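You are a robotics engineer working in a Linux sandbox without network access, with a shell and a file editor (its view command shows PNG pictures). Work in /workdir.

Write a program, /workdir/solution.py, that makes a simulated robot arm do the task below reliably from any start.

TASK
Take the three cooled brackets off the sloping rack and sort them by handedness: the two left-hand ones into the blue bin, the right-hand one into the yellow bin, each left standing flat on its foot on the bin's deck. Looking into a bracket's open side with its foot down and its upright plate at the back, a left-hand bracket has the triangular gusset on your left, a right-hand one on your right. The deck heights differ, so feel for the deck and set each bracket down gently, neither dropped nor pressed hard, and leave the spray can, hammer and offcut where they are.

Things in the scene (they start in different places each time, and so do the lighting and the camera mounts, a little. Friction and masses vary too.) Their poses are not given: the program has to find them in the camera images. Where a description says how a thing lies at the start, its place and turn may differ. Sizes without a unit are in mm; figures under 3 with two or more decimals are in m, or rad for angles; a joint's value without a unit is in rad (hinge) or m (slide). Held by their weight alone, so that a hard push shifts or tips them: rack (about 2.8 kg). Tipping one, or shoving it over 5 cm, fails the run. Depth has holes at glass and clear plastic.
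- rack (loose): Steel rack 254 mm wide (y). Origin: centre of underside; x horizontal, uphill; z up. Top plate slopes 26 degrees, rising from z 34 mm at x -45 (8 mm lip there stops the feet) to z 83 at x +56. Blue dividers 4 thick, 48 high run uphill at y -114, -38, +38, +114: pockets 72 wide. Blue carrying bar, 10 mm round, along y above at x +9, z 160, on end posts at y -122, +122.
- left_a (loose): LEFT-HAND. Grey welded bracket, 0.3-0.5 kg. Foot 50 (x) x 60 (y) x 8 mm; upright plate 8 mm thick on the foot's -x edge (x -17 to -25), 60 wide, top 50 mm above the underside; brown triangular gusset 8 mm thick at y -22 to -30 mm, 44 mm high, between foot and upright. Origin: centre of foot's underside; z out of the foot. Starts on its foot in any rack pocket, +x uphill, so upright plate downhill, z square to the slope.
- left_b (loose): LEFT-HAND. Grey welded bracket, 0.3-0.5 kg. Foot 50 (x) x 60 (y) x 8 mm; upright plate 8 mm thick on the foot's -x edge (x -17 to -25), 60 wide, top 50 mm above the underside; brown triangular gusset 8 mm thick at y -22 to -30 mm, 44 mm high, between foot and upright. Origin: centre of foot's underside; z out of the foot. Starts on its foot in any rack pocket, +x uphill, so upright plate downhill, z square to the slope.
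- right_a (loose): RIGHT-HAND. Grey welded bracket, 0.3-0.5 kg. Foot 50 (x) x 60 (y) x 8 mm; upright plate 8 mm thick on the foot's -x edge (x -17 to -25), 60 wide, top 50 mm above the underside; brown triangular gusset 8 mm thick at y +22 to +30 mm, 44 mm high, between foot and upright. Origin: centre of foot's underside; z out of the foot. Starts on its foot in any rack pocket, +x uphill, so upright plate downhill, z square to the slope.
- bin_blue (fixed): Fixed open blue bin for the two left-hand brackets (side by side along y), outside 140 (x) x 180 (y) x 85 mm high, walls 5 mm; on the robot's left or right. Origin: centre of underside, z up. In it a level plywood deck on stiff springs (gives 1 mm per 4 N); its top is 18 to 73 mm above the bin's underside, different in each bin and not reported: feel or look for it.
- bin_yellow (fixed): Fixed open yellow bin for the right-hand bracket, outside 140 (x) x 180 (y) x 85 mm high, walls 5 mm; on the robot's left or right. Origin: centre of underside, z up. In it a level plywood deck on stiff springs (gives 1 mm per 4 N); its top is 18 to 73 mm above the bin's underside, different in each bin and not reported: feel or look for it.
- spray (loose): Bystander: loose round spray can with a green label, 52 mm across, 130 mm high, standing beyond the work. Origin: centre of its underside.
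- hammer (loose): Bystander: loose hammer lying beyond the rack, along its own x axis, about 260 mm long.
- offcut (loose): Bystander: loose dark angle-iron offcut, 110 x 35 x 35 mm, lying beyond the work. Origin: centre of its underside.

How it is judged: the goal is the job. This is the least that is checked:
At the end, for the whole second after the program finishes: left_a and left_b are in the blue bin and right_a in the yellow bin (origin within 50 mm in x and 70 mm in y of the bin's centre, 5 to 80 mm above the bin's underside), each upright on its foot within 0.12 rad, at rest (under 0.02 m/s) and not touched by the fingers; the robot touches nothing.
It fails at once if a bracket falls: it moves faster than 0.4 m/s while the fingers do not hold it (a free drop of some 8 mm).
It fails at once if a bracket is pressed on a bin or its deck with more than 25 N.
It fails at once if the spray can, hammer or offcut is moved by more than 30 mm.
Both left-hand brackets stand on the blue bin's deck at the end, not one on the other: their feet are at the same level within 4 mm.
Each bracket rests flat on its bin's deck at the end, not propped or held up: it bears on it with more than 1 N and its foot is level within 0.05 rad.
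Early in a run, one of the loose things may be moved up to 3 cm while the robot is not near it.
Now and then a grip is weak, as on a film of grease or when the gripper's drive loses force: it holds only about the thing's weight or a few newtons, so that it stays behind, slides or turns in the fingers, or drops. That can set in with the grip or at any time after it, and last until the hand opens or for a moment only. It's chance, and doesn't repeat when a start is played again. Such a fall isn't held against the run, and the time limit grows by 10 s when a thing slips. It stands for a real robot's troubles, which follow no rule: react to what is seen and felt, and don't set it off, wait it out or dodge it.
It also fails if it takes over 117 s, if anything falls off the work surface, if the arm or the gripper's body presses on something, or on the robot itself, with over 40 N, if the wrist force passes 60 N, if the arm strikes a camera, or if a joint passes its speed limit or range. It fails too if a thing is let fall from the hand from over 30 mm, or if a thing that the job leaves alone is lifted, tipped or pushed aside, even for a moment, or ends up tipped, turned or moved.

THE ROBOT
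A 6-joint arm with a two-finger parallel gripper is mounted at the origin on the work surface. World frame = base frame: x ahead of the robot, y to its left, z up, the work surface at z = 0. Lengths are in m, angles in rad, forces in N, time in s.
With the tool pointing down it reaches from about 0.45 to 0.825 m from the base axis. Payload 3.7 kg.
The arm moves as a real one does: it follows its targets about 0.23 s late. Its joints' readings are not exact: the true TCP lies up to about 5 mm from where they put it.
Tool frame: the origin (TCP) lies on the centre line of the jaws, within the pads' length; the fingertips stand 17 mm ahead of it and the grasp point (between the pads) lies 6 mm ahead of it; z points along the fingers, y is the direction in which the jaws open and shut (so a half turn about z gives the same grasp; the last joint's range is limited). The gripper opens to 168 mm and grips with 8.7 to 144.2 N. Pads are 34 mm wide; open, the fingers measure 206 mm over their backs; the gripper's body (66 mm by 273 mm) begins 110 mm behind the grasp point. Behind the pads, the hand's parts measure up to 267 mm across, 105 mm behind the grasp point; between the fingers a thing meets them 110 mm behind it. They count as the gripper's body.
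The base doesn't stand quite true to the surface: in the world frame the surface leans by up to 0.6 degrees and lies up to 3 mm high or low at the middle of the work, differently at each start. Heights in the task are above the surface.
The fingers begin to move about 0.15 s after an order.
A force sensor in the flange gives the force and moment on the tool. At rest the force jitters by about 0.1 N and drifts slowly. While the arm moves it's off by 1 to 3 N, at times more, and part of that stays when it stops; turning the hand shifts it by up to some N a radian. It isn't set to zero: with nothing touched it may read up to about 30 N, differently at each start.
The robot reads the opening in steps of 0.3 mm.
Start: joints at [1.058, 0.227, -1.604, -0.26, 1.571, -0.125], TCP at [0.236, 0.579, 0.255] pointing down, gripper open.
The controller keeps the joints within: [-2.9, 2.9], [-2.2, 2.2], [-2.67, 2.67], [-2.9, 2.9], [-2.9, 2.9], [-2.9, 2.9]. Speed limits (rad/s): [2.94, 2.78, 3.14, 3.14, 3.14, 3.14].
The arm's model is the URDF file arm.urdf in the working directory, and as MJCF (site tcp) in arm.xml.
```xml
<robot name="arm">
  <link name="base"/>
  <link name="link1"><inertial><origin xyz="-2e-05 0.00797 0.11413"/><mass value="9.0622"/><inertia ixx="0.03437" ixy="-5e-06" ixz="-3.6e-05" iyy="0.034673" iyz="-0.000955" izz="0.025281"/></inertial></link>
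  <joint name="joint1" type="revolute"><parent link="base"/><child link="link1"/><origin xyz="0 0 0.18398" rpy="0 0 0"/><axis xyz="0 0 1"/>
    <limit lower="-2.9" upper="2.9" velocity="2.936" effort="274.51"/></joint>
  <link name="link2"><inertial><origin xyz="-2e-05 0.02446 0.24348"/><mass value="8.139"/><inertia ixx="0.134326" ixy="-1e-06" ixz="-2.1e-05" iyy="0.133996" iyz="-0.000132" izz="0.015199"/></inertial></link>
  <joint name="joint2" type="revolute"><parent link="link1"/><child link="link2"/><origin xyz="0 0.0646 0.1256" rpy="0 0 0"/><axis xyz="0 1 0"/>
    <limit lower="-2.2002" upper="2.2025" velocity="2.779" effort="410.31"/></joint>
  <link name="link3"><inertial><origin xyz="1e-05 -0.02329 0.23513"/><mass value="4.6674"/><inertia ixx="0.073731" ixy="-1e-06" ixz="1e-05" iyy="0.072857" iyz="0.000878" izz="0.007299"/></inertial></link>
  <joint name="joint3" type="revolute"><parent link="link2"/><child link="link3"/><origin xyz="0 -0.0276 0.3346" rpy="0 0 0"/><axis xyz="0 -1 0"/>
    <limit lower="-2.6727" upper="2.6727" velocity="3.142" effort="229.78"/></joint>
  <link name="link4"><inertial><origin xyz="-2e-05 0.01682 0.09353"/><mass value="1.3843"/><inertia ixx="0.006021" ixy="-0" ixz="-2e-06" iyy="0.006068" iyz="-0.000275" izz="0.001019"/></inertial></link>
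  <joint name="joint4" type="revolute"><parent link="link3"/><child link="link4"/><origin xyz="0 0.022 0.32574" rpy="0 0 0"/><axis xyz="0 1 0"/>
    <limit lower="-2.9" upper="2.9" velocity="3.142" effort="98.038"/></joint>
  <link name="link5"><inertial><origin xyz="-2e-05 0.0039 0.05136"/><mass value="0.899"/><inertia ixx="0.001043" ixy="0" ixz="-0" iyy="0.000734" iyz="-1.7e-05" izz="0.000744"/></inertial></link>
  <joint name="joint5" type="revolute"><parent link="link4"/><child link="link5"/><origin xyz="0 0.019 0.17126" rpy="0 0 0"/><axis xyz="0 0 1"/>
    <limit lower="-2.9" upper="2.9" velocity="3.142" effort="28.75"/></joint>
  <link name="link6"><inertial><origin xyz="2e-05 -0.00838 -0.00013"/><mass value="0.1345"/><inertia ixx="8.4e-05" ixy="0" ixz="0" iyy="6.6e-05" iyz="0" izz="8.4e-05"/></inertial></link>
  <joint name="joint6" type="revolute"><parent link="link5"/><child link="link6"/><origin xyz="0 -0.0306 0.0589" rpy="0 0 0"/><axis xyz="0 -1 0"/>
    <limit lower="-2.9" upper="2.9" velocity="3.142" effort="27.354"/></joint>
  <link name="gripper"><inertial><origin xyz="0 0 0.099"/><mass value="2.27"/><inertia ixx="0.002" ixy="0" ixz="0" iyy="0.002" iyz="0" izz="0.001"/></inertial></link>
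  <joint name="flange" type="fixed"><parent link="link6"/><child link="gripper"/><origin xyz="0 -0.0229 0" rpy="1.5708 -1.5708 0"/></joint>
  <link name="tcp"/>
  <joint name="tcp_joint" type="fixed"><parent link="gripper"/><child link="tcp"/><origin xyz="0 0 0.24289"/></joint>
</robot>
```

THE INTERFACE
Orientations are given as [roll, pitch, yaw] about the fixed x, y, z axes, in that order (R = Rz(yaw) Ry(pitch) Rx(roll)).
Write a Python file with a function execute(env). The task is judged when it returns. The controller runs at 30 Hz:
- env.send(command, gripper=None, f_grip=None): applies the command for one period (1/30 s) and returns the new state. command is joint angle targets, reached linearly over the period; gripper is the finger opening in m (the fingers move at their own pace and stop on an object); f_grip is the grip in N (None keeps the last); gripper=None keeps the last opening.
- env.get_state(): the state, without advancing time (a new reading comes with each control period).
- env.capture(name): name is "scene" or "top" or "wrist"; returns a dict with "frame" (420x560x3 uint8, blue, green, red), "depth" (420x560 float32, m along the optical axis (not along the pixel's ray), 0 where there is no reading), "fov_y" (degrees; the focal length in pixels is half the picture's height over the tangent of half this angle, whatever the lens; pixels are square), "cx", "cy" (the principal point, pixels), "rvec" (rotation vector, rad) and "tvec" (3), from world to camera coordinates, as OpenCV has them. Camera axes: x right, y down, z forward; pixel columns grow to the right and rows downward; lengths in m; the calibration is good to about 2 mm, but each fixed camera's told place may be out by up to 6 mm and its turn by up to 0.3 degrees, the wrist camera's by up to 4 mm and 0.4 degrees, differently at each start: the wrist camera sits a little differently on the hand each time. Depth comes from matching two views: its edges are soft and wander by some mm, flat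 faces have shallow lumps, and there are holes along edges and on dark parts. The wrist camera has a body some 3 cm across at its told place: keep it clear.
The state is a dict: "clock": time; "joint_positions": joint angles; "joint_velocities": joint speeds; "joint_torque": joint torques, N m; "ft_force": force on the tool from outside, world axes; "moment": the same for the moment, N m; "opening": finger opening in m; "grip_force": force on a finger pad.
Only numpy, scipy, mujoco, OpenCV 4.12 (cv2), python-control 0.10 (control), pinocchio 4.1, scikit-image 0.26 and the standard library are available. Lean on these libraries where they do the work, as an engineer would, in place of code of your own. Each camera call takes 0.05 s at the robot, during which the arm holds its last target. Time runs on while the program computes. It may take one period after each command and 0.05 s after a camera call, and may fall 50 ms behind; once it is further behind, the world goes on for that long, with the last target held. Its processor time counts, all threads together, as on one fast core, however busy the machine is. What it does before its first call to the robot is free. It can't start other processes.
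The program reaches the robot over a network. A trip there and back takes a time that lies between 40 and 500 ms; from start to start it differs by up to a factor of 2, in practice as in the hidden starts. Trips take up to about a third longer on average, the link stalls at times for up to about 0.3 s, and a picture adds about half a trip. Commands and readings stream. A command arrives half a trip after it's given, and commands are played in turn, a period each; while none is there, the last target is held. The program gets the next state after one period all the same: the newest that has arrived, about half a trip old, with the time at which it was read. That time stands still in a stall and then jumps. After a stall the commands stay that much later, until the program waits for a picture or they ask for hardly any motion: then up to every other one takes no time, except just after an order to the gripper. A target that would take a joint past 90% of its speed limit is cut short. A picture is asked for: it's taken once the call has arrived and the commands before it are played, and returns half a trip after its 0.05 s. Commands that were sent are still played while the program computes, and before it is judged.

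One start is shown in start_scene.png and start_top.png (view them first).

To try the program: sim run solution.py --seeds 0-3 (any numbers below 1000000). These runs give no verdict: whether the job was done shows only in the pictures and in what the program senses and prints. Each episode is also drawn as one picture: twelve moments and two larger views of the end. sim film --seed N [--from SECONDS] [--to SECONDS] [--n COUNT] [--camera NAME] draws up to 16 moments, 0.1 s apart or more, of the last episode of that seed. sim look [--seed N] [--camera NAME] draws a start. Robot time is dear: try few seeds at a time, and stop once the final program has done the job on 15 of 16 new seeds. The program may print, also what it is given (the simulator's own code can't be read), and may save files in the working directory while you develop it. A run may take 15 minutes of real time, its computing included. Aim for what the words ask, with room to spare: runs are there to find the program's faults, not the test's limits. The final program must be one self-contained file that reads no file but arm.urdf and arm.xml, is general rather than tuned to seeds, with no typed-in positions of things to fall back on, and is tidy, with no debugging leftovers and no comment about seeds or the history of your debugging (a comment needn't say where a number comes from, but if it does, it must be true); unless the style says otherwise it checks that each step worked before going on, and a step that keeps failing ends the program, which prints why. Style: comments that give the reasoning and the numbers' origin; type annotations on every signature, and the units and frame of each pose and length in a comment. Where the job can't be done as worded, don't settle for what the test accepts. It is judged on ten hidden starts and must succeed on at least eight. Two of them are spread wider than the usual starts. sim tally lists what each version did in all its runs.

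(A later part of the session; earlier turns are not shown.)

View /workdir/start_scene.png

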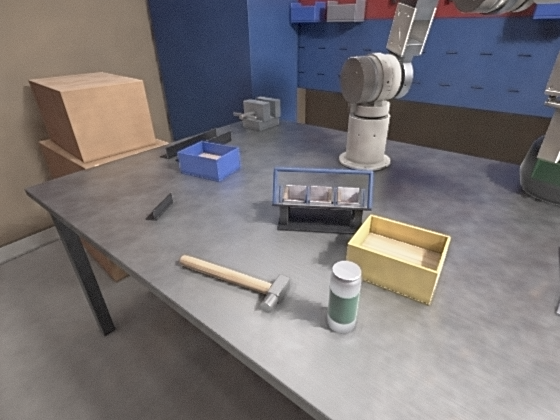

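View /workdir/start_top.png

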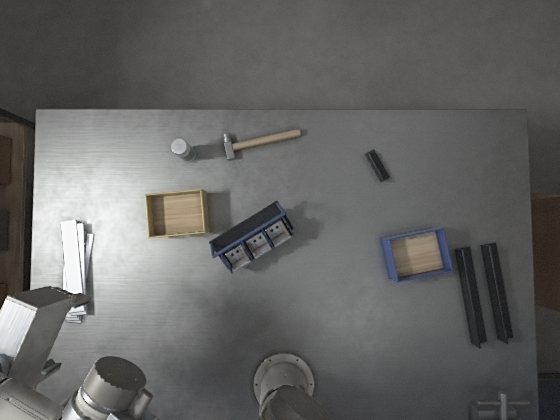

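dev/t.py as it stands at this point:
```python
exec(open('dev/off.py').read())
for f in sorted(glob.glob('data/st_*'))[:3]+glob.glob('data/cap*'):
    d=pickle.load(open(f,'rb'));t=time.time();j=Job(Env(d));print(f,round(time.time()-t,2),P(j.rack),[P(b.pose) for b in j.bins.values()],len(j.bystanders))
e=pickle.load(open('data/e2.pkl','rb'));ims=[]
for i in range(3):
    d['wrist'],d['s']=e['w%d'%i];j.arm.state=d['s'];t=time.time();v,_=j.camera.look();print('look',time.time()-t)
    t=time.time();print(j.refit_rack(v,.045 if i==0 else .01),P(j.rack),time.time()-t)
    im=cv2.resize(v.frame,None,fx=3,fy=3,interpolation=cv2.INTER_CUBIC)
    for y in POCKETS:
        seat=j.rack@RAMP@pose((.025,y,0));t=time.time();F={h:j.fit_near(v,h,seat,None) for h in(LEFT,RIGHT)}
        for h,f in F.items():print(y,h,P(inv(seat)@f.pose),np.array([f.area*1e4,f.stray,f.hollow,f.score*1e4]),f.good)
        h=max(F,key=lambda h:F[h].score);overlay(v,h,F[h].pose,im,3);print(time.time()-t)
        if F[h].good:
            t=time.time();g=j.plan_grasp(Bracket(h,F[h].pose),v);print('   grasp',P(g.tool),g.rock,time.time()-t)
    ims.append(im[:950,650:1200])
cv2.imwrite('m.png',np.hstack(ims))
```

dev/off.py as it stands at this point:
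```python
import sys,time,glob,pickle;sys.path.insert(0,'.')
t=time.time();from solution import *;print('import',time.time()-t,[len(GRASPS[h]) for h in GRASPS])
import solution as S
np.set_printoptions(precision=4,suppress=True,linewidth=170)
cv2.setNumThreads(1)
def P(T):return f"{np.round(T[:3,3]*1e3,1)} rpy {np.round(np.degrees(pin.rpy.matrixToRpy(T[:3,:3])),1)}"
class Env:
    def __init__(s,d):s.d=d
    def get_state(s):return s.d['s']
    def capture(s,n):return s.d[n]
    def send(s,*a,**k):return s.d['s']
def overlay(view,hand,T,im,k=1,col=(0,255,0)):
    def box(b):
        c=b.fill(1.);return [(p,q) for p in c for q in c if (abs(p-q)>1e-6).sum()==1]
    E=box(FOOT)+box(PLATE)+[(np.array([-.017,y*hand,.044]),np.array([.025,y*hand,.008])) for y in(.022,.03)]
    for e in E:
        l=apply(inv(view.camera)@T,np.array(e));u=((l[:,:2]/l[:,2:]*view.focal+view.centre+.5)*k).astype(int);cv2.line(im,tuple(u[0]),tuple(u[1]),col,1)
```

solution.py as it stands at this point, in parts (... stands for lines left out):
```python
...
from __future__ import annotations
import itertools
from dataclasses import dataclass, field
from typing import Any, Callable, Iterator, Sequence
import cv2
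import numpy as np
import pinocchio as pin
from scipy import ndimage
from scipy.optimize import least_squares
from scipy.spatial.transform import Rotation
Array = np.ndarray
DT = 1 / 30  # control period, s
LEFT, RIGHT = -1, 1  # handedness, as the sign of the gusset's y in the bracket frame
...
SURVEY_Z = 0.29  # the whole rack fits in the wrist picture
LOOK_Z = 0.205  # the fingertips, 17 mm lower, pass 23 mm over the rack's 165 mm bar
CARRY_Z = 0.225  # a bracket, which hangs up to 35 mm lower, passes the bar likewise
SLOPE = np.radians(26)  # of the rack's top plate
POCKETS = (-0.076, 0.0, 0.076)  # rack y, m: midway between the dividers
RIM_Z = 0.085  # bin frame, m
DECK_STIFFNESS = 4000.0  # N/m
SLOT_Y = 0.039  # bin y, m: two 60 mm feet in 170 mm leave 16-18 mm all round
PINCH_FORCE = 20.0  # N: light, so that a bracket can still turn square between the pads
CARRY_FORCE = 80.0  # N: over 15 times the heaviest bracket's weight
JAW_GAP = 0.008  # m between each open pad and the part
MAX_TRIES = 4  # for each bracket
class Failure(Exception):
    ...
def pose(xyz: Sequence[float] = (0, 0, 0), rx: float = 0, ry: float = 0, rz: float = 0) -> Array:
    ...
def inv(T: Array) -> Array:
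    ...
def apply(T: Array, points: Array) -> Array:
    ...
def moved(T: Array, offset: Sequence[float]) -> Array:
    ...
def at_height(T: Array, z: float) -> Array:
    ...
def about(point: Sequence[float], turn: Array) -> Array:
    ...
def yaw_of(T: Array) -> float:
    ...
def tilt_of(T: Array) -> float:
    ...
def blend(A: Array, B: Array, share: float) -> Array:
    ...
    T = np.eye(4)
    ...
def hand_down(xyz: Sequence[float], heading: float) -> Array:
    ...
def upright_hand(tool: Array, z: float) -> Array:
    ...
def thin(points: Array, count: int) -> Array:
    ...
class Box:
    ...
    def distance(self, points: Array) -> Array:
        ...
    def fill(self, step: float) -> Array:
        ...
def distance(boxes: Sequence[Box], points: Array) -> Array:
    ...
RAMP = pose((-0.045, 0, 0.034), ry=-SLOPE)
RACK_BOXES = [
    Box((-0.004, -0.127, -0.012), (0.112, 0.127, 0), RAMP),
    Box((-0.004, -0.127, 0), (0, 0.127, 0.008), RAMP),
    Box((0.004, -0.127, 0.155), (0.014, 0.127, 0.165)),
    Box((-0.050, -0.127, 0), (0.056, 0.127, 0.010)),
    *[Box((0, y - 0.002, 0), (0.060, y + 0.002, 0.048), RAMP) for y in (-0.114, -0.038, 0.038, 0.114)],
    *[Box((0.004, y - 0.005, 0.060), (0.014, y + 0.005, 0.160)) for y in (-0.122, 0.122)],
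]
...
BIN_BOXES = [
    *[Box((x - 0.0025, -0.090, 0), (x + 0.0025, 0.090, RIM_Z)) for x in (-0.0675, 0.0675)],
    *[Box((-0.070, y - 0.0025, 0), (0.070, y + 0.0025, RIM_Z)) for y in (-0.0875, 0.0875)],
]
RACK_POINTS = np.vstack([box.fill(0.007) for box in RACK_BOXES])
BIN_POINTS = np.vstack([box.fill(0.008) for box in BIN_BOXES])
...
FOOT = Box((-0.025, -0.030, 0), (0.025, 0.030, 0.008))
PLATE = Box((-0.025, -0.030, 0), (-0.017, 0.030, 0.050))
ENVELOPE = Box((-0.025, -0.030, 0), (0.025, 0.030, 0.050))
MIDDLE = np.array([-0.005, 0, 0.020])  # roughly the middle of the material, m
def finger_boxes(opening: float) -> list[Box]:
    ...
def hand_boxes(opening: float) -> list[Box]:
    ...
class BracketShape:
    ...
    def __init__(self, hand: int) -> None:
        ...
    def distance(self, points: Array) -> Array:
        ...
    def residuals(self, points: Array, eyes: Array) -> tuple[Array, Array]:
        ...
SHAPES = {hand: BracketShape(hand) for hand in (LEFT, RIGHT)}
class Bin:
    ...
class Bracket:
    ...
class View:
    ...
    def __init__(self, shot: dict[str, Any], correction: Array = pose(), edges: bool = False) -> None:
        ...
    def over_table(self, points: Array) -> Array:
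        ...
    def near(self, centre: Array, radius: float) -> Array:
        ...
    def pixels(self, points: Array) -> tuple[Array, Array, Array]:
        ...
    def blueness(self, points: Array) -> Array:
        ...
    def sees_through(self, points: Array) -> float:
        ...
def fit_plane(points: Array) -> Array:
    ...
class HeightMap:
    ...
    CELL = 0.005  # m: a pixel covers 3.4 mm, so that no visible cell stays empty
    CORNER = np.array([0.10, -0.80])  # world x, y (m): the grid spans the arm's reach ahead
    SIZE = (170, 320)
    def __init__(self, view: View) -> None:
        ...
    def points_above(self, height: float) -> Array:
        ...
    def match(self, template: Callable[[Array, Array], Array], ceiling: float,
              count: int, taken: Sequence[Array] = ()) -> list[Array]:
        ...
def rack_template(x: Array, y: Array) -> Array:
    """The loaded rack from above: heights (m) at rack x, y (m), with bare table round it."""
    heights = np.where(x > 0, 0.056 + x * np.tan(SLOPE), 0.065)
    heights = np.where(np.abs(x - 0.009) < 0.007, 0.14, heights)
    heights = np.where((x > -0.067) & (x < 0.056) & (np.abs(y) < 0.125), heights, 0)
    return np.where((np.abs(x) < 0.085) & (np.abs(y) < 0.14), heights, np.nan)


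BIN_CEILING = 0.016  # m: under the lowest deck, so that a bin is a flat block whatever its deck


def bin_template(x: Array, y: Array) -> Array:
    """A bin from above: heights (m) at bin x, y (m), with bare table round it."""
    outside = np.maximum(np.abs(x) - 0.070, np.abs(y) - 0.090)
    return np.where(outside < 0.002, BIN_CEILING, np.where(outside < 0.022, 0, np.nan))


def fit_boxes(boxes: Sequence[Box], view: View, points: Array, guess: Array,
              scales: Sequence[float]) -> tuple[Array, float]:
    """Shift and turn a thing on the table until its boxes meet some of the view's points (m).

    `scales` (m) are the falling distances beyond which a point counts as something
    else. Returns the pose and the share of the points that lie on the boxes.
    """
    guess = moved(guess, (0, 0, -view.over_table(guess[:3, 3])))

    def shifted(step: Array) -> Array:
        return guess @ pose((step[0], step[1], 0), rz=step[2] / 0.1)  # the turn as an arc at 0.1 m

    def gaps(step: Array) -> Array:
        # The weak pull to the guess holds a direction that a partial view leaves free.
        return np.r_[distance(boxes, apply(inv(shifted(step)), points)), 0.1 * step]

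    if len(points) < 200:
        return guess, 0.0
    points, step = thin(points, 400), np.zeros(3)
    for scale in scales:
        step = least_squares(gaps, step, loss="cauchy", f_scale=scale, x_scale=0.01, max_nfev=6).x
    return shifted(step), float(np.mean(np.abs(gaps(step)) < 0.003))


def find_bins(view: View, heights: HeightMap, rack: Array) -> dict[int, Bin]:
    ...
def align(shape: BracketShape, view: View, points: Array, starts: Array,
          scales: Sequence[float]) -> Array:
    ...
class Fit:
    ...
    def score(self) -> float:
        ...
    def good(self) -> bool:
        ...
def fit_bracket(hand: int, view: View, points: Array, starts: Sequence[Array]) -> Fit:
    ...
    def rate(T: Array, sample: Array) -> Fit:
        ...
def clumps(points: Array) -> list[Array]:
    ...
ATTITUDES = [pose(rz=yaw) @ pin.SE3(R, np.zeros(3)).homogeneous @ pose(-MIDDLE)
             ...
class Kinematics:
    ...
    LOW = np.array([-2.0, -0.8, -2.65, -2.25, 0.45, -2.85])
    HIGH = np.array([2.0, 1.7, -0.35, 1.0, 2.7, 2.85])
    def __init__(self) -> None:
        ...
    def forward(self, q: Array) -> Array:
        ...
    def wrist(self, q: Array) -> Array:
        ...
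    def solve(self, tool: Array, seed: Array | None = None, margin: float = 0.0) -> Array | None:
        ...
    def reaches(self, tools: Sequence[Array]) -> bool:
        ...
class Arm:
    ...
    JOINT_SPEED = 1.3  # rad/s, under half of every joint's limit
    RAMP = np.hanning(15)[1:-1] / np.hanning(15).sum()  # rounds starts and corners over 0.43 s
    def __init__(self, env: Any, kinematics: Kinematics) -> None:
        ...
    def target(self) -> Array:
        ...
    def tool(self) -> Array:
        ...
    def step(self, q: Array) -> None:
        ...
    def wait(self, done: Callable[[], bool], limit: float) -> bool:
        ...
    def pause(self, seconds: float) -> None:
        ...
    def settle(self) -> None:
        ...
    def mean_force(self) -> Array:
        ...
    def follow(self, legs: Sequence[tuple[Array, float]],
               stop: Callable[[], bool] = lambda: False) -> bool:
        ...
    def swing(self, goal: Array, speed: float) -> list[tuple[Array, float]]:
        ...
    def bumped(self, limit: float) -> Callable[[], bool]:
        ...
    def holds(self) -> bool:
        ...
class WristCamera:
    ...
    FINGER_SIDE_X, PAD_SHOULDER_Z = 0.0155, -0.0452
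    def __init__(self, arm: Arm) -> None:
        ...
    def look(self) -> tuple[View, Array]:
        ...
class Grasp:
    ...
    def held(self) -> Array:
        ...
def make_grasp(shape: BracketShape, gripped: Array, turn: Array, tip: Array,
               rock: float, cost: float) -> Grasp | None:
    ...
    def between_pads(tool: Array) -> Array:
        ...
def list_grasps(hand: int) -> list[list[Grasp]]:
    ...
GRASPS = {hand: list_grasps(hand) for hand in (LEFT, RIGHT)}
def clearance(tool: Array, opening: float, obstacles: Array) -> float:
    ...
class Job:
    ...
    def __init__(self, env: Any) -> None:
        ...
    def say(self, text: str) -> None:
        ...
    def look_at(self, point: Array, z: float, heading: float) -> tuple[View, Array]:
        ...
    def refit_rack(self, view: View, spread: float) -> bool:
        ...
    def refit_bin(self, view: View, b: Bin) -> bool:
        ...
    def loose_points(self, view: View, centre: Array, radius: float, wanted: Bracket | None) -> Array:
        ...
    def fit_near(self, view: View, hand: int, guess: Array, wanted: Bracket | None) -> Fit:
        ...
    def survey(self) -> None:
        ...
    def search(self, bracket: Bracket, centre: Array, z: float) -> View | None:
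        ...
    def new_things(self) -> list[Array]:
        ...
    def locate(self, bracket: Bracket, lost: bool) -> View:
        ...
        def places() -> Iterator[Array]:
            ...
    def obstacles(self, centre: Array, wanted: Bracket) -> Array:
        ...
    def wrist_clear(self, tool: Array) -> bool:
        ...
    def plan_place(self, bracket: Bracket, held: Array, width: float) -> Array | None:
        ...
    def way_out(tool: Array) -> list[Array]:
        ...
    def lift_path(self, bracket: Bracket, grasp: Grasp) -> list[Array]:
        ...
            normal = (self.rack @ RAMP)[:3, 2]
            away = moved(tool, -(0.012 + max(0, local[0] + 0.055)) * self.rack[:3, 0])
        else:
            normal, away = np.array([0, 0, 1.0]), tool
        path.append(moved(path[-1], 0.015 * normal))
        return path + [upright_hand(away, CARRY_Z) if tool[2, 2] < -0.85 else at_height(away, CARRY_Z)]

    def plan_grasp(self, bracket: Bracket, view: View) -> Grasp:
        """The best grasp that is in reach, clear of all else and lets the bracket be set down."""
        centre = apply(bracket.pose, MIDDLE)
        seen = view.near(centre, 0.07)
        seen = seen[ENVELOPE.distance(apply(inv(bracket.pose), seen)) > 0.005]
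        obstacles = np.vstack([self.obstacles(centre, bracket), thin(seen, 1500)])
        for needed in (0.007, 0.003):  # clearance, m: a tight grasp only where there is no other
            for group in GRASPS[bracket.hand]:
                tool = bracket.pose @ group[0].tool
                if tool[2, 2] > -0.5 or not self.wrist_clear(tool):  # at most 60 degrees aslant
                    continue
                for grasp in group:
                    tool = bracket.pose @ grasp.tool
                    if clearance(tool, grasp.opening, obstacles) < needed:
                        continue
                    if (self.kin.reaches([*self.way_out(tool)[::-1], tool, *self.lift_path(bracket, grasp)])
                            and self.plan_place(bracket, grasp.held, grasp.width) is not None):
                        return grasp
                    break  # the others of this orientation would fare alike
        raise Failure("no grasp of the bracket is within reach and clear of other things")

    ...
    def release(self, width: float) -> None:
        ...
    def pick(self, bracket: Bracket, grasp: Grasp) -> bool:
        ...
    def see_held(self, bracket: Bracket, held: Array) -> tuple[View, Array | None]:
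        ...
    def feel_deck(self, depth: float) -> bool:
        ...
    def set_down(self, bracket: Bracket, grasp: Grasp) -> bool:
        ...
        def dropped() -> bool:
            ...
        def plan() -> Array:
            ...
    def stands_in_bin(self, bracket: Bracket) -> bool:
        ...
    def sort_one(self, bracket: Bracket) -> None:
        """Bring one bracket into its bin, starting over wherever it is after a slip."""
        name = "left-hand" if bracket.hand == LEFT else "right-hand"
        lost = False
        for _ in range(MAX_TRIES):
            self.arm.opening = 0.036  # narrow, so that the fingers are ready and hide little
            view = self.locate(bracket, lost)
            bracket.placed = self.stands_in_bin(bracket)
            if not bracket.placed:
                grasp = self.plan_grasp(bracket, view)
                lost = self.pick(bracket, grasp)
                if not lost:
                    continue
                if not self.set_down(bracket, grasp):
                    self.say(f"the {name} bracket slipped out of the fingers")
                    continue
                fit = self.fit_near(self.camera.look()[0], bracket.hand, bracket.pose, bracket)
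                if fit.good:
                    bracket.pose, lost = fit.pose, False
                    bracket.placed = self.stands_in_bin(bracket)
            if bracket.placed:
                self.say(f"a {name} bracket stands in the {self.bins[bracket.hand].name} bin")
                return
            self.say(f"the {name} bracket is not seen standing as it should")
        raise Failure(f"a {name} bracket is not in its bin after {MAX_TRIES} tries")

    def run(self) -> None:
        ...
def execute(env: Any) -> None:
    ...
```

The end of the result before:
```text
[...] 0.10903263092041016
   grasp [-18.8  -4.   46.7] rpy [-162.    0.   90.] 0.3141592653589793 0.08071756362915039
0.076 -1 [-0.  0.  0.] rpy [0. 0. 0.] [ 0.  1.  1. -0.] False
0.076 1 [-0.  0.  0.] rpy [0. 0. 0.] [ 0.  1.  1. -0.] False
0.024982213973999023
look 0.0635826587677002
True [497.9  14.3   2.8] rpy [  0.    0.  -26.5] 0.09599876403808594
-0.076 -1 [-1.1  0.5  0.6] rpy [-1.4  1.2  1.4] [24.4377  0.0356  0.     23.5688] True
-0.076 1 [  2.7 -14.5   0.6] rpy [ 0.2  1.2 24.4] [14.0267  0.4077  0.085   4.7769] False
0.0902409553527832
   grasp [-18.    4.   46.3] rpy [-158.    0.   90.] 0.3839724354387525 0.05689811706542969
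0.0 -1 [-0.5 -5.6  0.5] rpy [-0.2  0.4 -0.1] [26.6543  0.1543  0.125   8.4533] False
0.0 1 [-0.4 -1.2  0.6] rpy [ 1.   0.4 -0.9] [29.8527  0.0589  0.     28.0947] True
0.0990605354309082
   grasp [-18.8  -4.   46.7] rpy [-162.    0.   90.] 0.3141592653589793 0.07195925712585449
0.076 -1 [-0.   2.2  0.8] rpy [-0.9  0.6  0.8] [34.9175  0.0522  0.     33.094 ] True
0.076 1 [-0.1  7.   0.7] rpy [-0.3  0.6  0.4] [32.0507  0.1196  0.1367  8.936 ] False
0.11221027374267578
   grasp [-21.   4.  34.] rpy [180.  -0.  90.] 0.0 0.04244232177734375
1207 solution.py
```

```bash
cd /workdir; cp m.png m_fit.png; cat > dev/t2.py <<'E'
exec(open('dev/off.py').read())
ims=[]
for f in sorted(glob.glob('data/st_*'))+glob.glob('data/cap*'):
    d=pickle.load(open(f,'rb'));j=Job(Env(d));g=j.first_heights
    im=cv2.resize(cv2.applyColorMap(np.clip(g.grid/.06*255,0,255).astype('u1'),cv2.COLORMAP_TURBO),None,fx=2,fy=2,interpolation=0)
    for k,b in j.bins.items():
        c=apply(b.pose,np.array([[-.07,-.09,0],[.07,-.09,0],[.07,.09,0],[-.07,.09,0]]))[:,:2];cv2.polylines(im,[((c-g.CORNER)/g.CELL*2+1)[:,::-1].astype('i4')],True,(255,255,255) if k==LEFT else (0,0,0))
    ims.append(im[20:290,40:600])
ims.append(ims[0]);cv2.imwrite('m.png',np.vstack([np.hstack(ims[i:i+3]) for i in(0,3,6,9)]))
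E
OMP_NUM_THREADS=1 python3 dev/t2.py
```

View /workdir/m.png

View /workdir/m_fit.png

```text
import 9.533416271209717 [82, 82]
```

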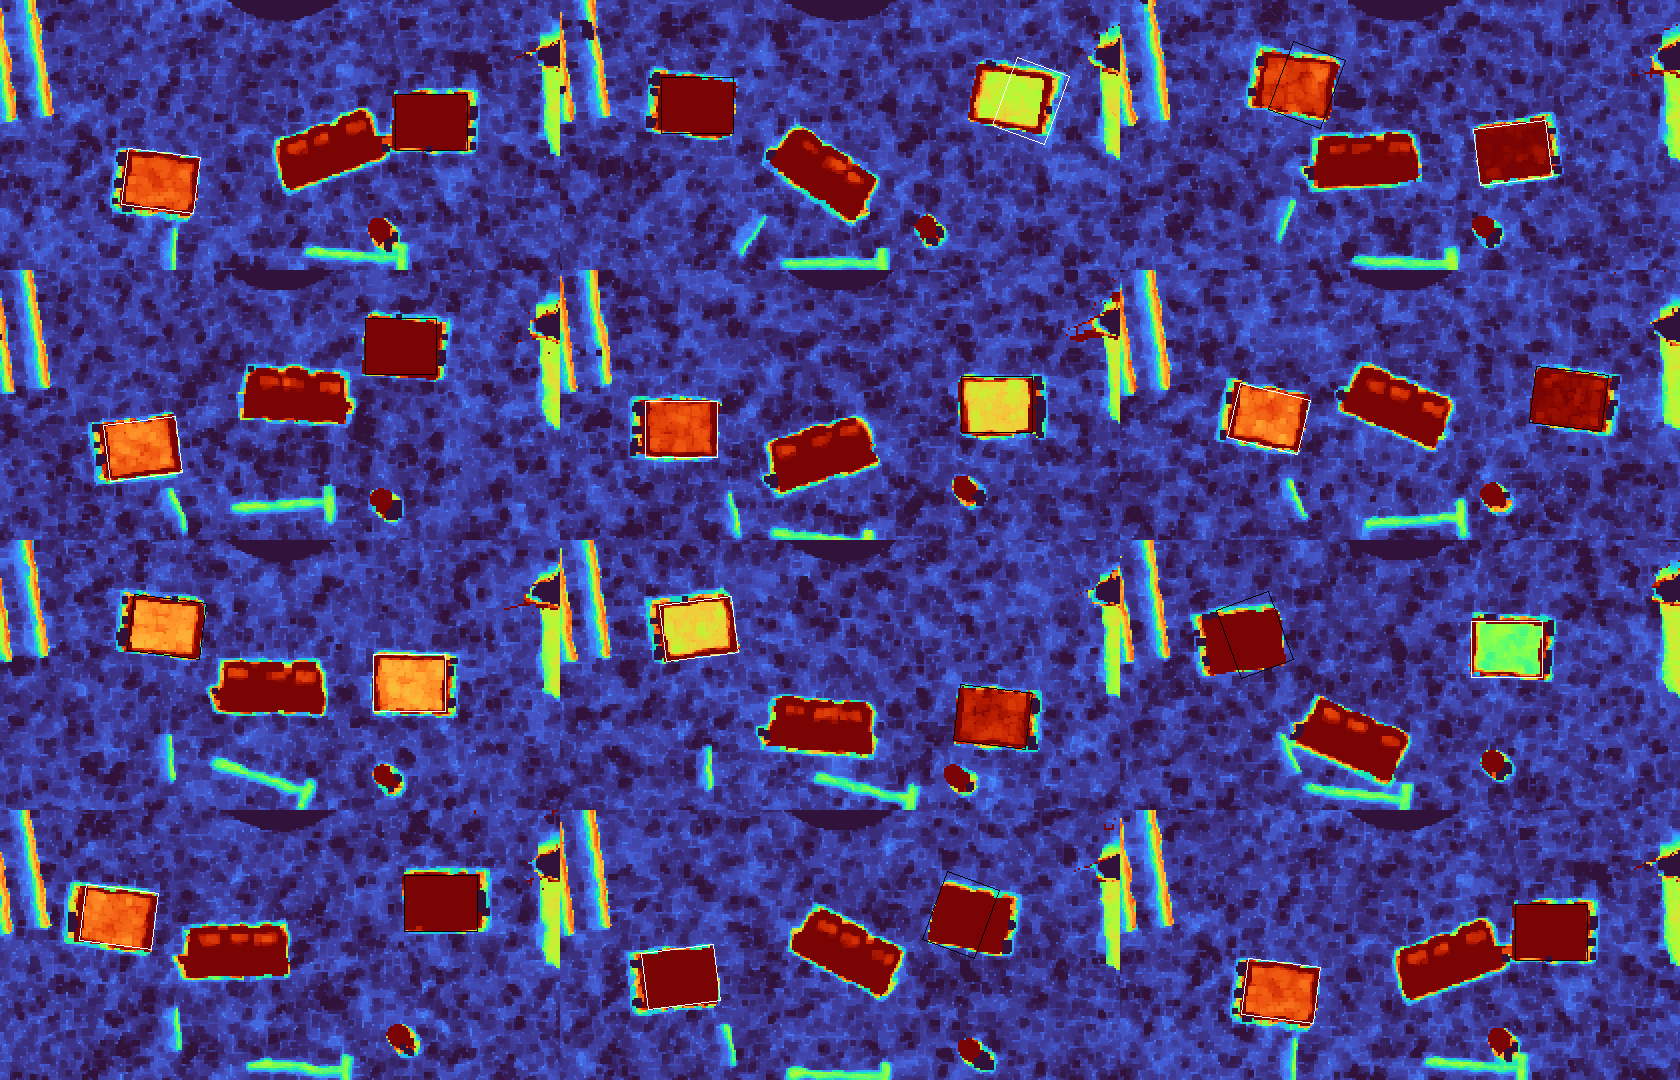

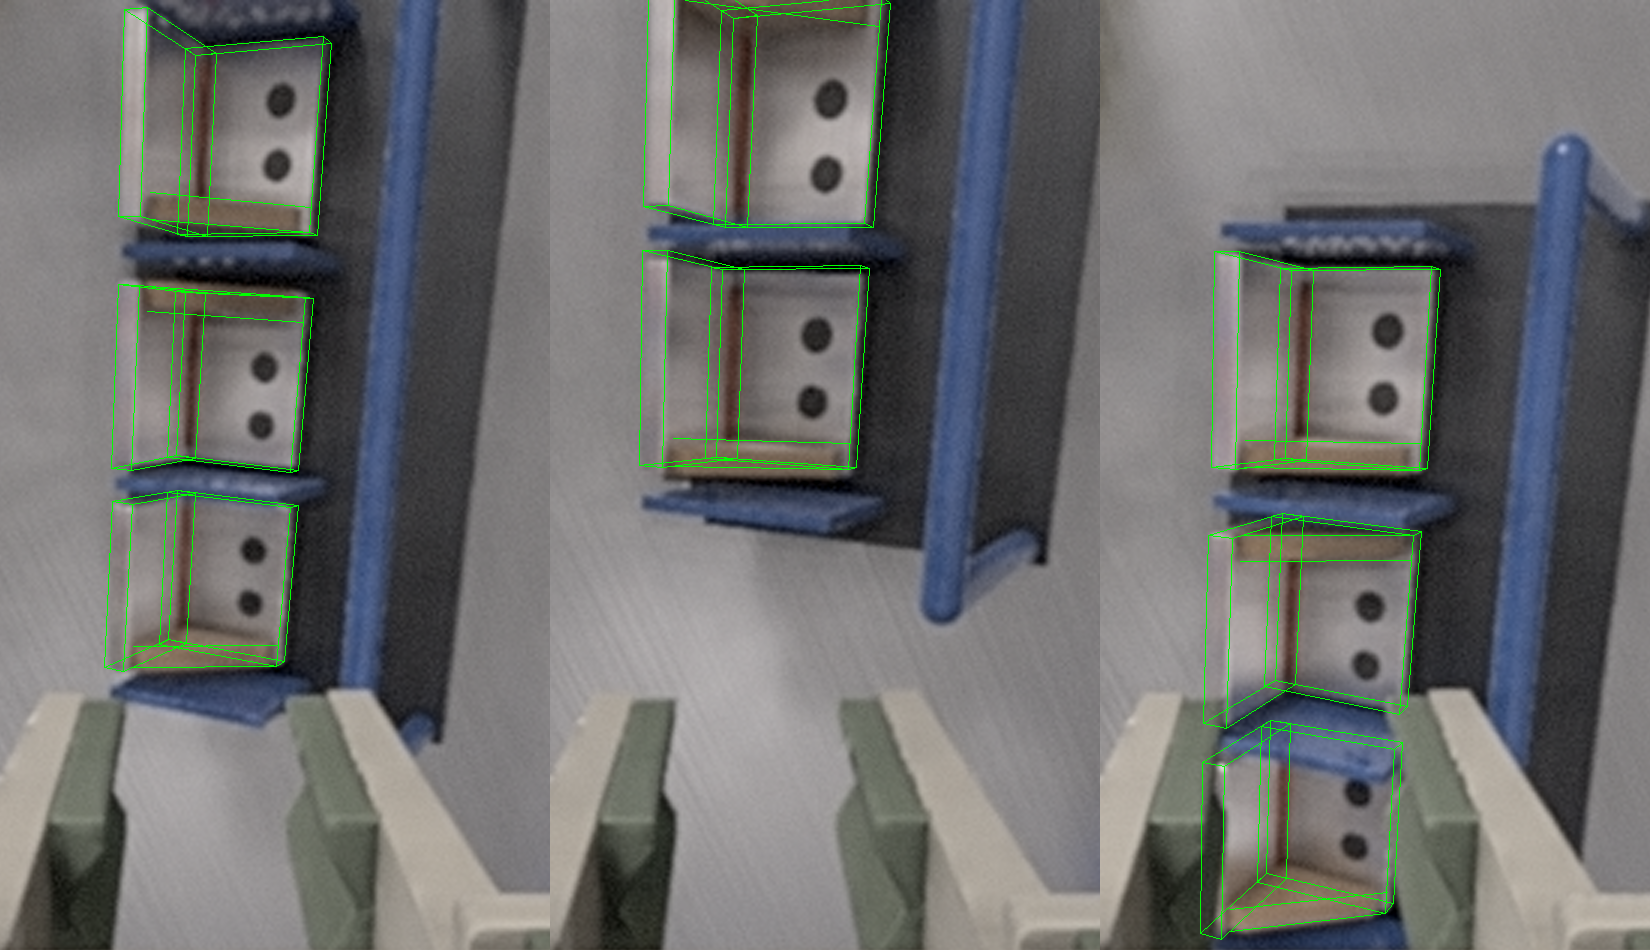

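```bash
cd /workdir; cat > dev/p.py <<'E'
exec(open('dev/ed.py').read())
between("BIN_CEILING = 0.016","def fit_boxes",'''BIN_CEILING = 0.05  # m: the top camera smears the thin walls down to little more than this


def bin_template(x: Array, y: Array) -> Array:
    """A bin from above: heights (m) at bin x, y (m), with any deck and bare table round it."""
    outside = np.maximum(np.abs(x) - 0.070, np.abs(y) - 0.090)
    table = np.where((outside > 0.005) & (outside < 0.022), 0, np.nan)
    return np.where((outside > -0.008) & (outside < 0.002), BIN_CEILING, table)


''')
E
python3 dev/p.py; OMP_NUM_THREADS=1 python3 dev/t2.py
cat > dev/wrap.py <<'E'

import pickle,time,traceback,functools
np.set_printoptions(precision=4,suppress=True,linewidth=170)
def _P(T):return f"{np.round(T[:3,3]*1e3,1)} rpy {np.round(np.degrees(pin.rpy.matrixToRpy(T[:3,:3])),1)}"
_L={'s':[],'c':[],'fits':[]}
class _Env:
    def __init__(s,e):s.e=e
    def get_state(s):return s.e.get_state()
    def capture(s,n):
        c=s.e.capture(n);_L['c'].append((n,s.e.get_state(),c));return c
    def send(s,q,**k):
        st=s.e.send(q,**k);_L['s'].append((q,k,st));return st
def _tr(name,f):
    o=getattr(Job,name)
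    def w(s,*a,**k):
        t=s.arm.state['clock'];n=len(_L['s']);c=time.process_time();r=o(s,*a,**k);print(f"  {t:5.1f}-{s.arm.state['clock']:5.1f} cpu{time.process_time()-c:.2f} {name}:",f(s,a,r,n));return r
    setattr(Job,name,w)
def _F(n,k=slice(None)):
    F=np.array([x[2]['ft_force'] for x in _L['s'][n:]]);return np.round([(F-F[0]).min(0),(F-F[0]).max(0)],1).tolist()
_tr('survey',lambda s,a,r,n:(_P(s.rack),[b.hand for b in s.brackets]))
_tr('locate',lambda s,a,r,n:(_P(a[0].pose),'in rack',_P(inv(s.rack@RAMP)@a[0].pose)))
_tr('plan_grasp',lambda s,a,r,n:(_P(r.tool),round(np.degrees(r.rock))))
_tr('pick',lambda s,a,r,n:(r,s.arm.state['opening'],_F(n)))
_tr('see_held',lambda s,a,r,n:None if r[1] is None else _P(inv(a[1])@r[1]))
_tr('feel_deck',lambda s,a,r,n:(r,_F(n),'dz',round(1e3*(s.arm.target[2,3]-s.kin.forward(_L['s'][n][0])[2,3]),1)))
_tr('search',lambda s,a,r,n:(bool(r),a[1]))
_o2=Job.stands_in_bin
def _sb(s,b):
    r=_o2(s,b);B=s.bins[b.hand];l=inv(B.pose)@b.pose
    if abs(l[0,3])<.1 and abs(l[1,3])<.1:print('     in bin',r,_P(l),'deck',round(B.deck*1e3,1),_P(B.pose))
    return r
Job.stands_in_bin=_sb
_ofb=fit_bracket
def fit_bracket(h,v,p,st):
    f=_ofb(h,v,p,st);_L['fits'].append((len(_L['c'])-1,h,f.pose,v.camera,f.area,f.stray,f.hollow,f.good));return f
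_ex=execute
def execute(env):
    try:_ex(_Env(env))
    except Exception:traceback.print_exc()
    finally:
        k=int(_L['c'][0][2]['frame'].sum())%100000;pickle.dump(_L,open(f'data/run_{k}.pkl','wb'));print('log',k)
E
cat > dev/run.sh <<'E'
cat solution.py dev/wrap.py $2 > dev/_w.py; sim run dev/_w.py --seeds $1
E
sh dev/run.sh 0
```

View /workdir/m.png

```text
import 9.374377012252808 [82, 82]
seed 0: ran (65.19 s, 0.63 s of it while the program computed)
  peaks (forces smoothed over 0.04 s; joint_speed as a share of its limit): {'wrist_N': 13.56, 'joint_speed': 0.41}
  printed:
        0.0-  3.5 cpu0.51 survey: ('[497.6  14.4   3.3] rpy [  0.    0.  -26.3]', [-1, 1, -1])
        3.5-  5.1 cpu0.20 locate: ('[443.6 -42.5  48.1] rpy [ -0.9 -25.5 -26.1]', 'in rack', '[ 23.9 -75.    0.7] rpy [-0.9  0.5  0.1]')
        5.1-  5.1 cpu0.04 plan_grasp: ('[-18.    4.   46.3] rpy [-158.    0.   90.]', 22)
        5.1- 11.0 cpu0.18 pick: (True, 0.007584, [[-7.4, -3.6, -6.2], [4.4, 2.2, 9.3]])
       12.5- 13.2 cpu0.12 see_held: [ 2.2  0.2 -3. ] rpy [ 0.9  0.3 -0.4]
       14.7- 18.1 cpu0.14 feel_deck: (True, [[-2.4, 0.0, -1.3], [0.9, 3.1, 12.6]], 'dz', np.float64(-8.3))
       18.1- 18.7 cpu0.15 see_held: [-0.6  0.4 -0.1] rpy [0.2 0.  0.2]
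    [ 20.8 s] the left-hand bracket is not seen standing as it should
       20.8- 22.4 cpu0.42 search: (True, array([ 0.5628, -0.3641,  0.0929]))
       22.4- 23.8 cpu0.47 search: (True, array([ 0.5702, -0.3626,  0.0611]))
       20.8- 23.8 cpu0.88 locate: ('[ 566.2 -362.9   73.1] rpy [0.2 0.4 8.9]', 'in rack', '[ 260.5 -308.7  -86.8] rpy [15.9 21.4 38. ]')
         in bin True [ 3.8 38.1 72. ] rpy [0.2 0.4 3.5] deck 71.7 [ 566.  -401.1    1.1] rpy [ 0.  -0.   5.4]
    [ 23.8 s] a left-hand bracket stands in the blue bin
       23.8- 26.1 cpu0.27 locate: ('[476.   22.2  48.4] rpy [  1.6 -25.7 -27.5]', 'in rack', '[24.6 -2.8  0.5] rpy [ 1.   0.3 -1.2]')
       26.1- 26.1 cpu0.06 plan_grasp: ('[-18.8  -4.   46.7] rpy [-162.    0.   90.]', 18)
       26.1- 32.0 cpu0.18 pick: (True, 0.007584, [[-9.1, -2.6, -5.9], [4.0, 3.3, 10.6]])
       33.3- 34.0 cpu0.18 see_held: [ 1.9  1.  -2.5] rpy [-1.1  0.6 -0.8]
       35.5- 38.9 cpu0.15 feel_deck: (True, [[-2.0, -1.5, -3.0], [1.2, 1.0, 10.3]], 'dz', np.float64(-8.1))
       38.9- 39.6 cpu0.21 see_held: [0.3 0.4 0.1] rpy [ 0.6 -0.4 -0.2]
         in bin True [ 4.2 -0.6 70.9] rpy [ 0.8  0.9 -0.7] deck 72.1 [415.8 324.3   5.1] rpy [  0.    0.  -11.2]
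    [ 41.7 s] a right-hand bracket stands in the yellow bin
       41.7- 43.5 cpu0.29 locate: ('[511.8  93.8  49. ] rpy [ -1.  -25.8 -25.9]', 'in rack', '[25.6 77.   0.7] rpy [-0.7  0.2  0.5]')
       43.5- 43.5 cpu0.05 plan_grasp: ('[-21.   4.  34.] rpy [180.  -0.  90.]', 0)
       43.5- 50.0 cpu0.22 pick: (True, 0.007584, [[-5.5, -3.3, -5.8], [3.8, 3.7, 7.1]])
       52.1- 52.9 cpu0.21 see_held: [ 1.5 -0.1 -0.5] rpy [ 0.9  0.4 -0.8]
       54.4- 57.8 cpu0.15 feel_deck: (True, [[-2.1, -1.1, -0.0], [1.1, 1.8, 13.1]], 'dz', np.float64(-8.2))
       57.8- 58.5 cpu0.21 see_held: [-0.2  0.3 -0.1] rpy [0.1 0.1 0.5]
    [ 60.6 s] the left-hand bracket is not seen standing as it should
       60.6- 62.2 cpu0.51 search: (True, array([ 0.5707, -0.4398,  0.0917]))
       62.2- 63.7 cpu0.44 search: (True, array([ 0.5664, -0.4392,  0.0601]))
       60.6- 63.7 cpu0.96 locate: ('[ 574.2 -438.3   71.8] rpy [0.2 0.5 8.9]', 'in rack', '[ 298.5 -371.7 -107.1] rpy [16.  21.5 38.4]')
         in bin True [  4.2 -37.8  70.5] rpy [0.2 0.5 3.7] deck 70.9 [ 566.6 -401.1    1.2] rpy [ 0.  -0.   5.2]
    [ 63.7 s] a left-hand bracket stands in the blue bin
    done: all three brackets are sorted
    log 50693
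seed 0 drawn, picture: /workdir/pics/film_13_0.png
1 run
```

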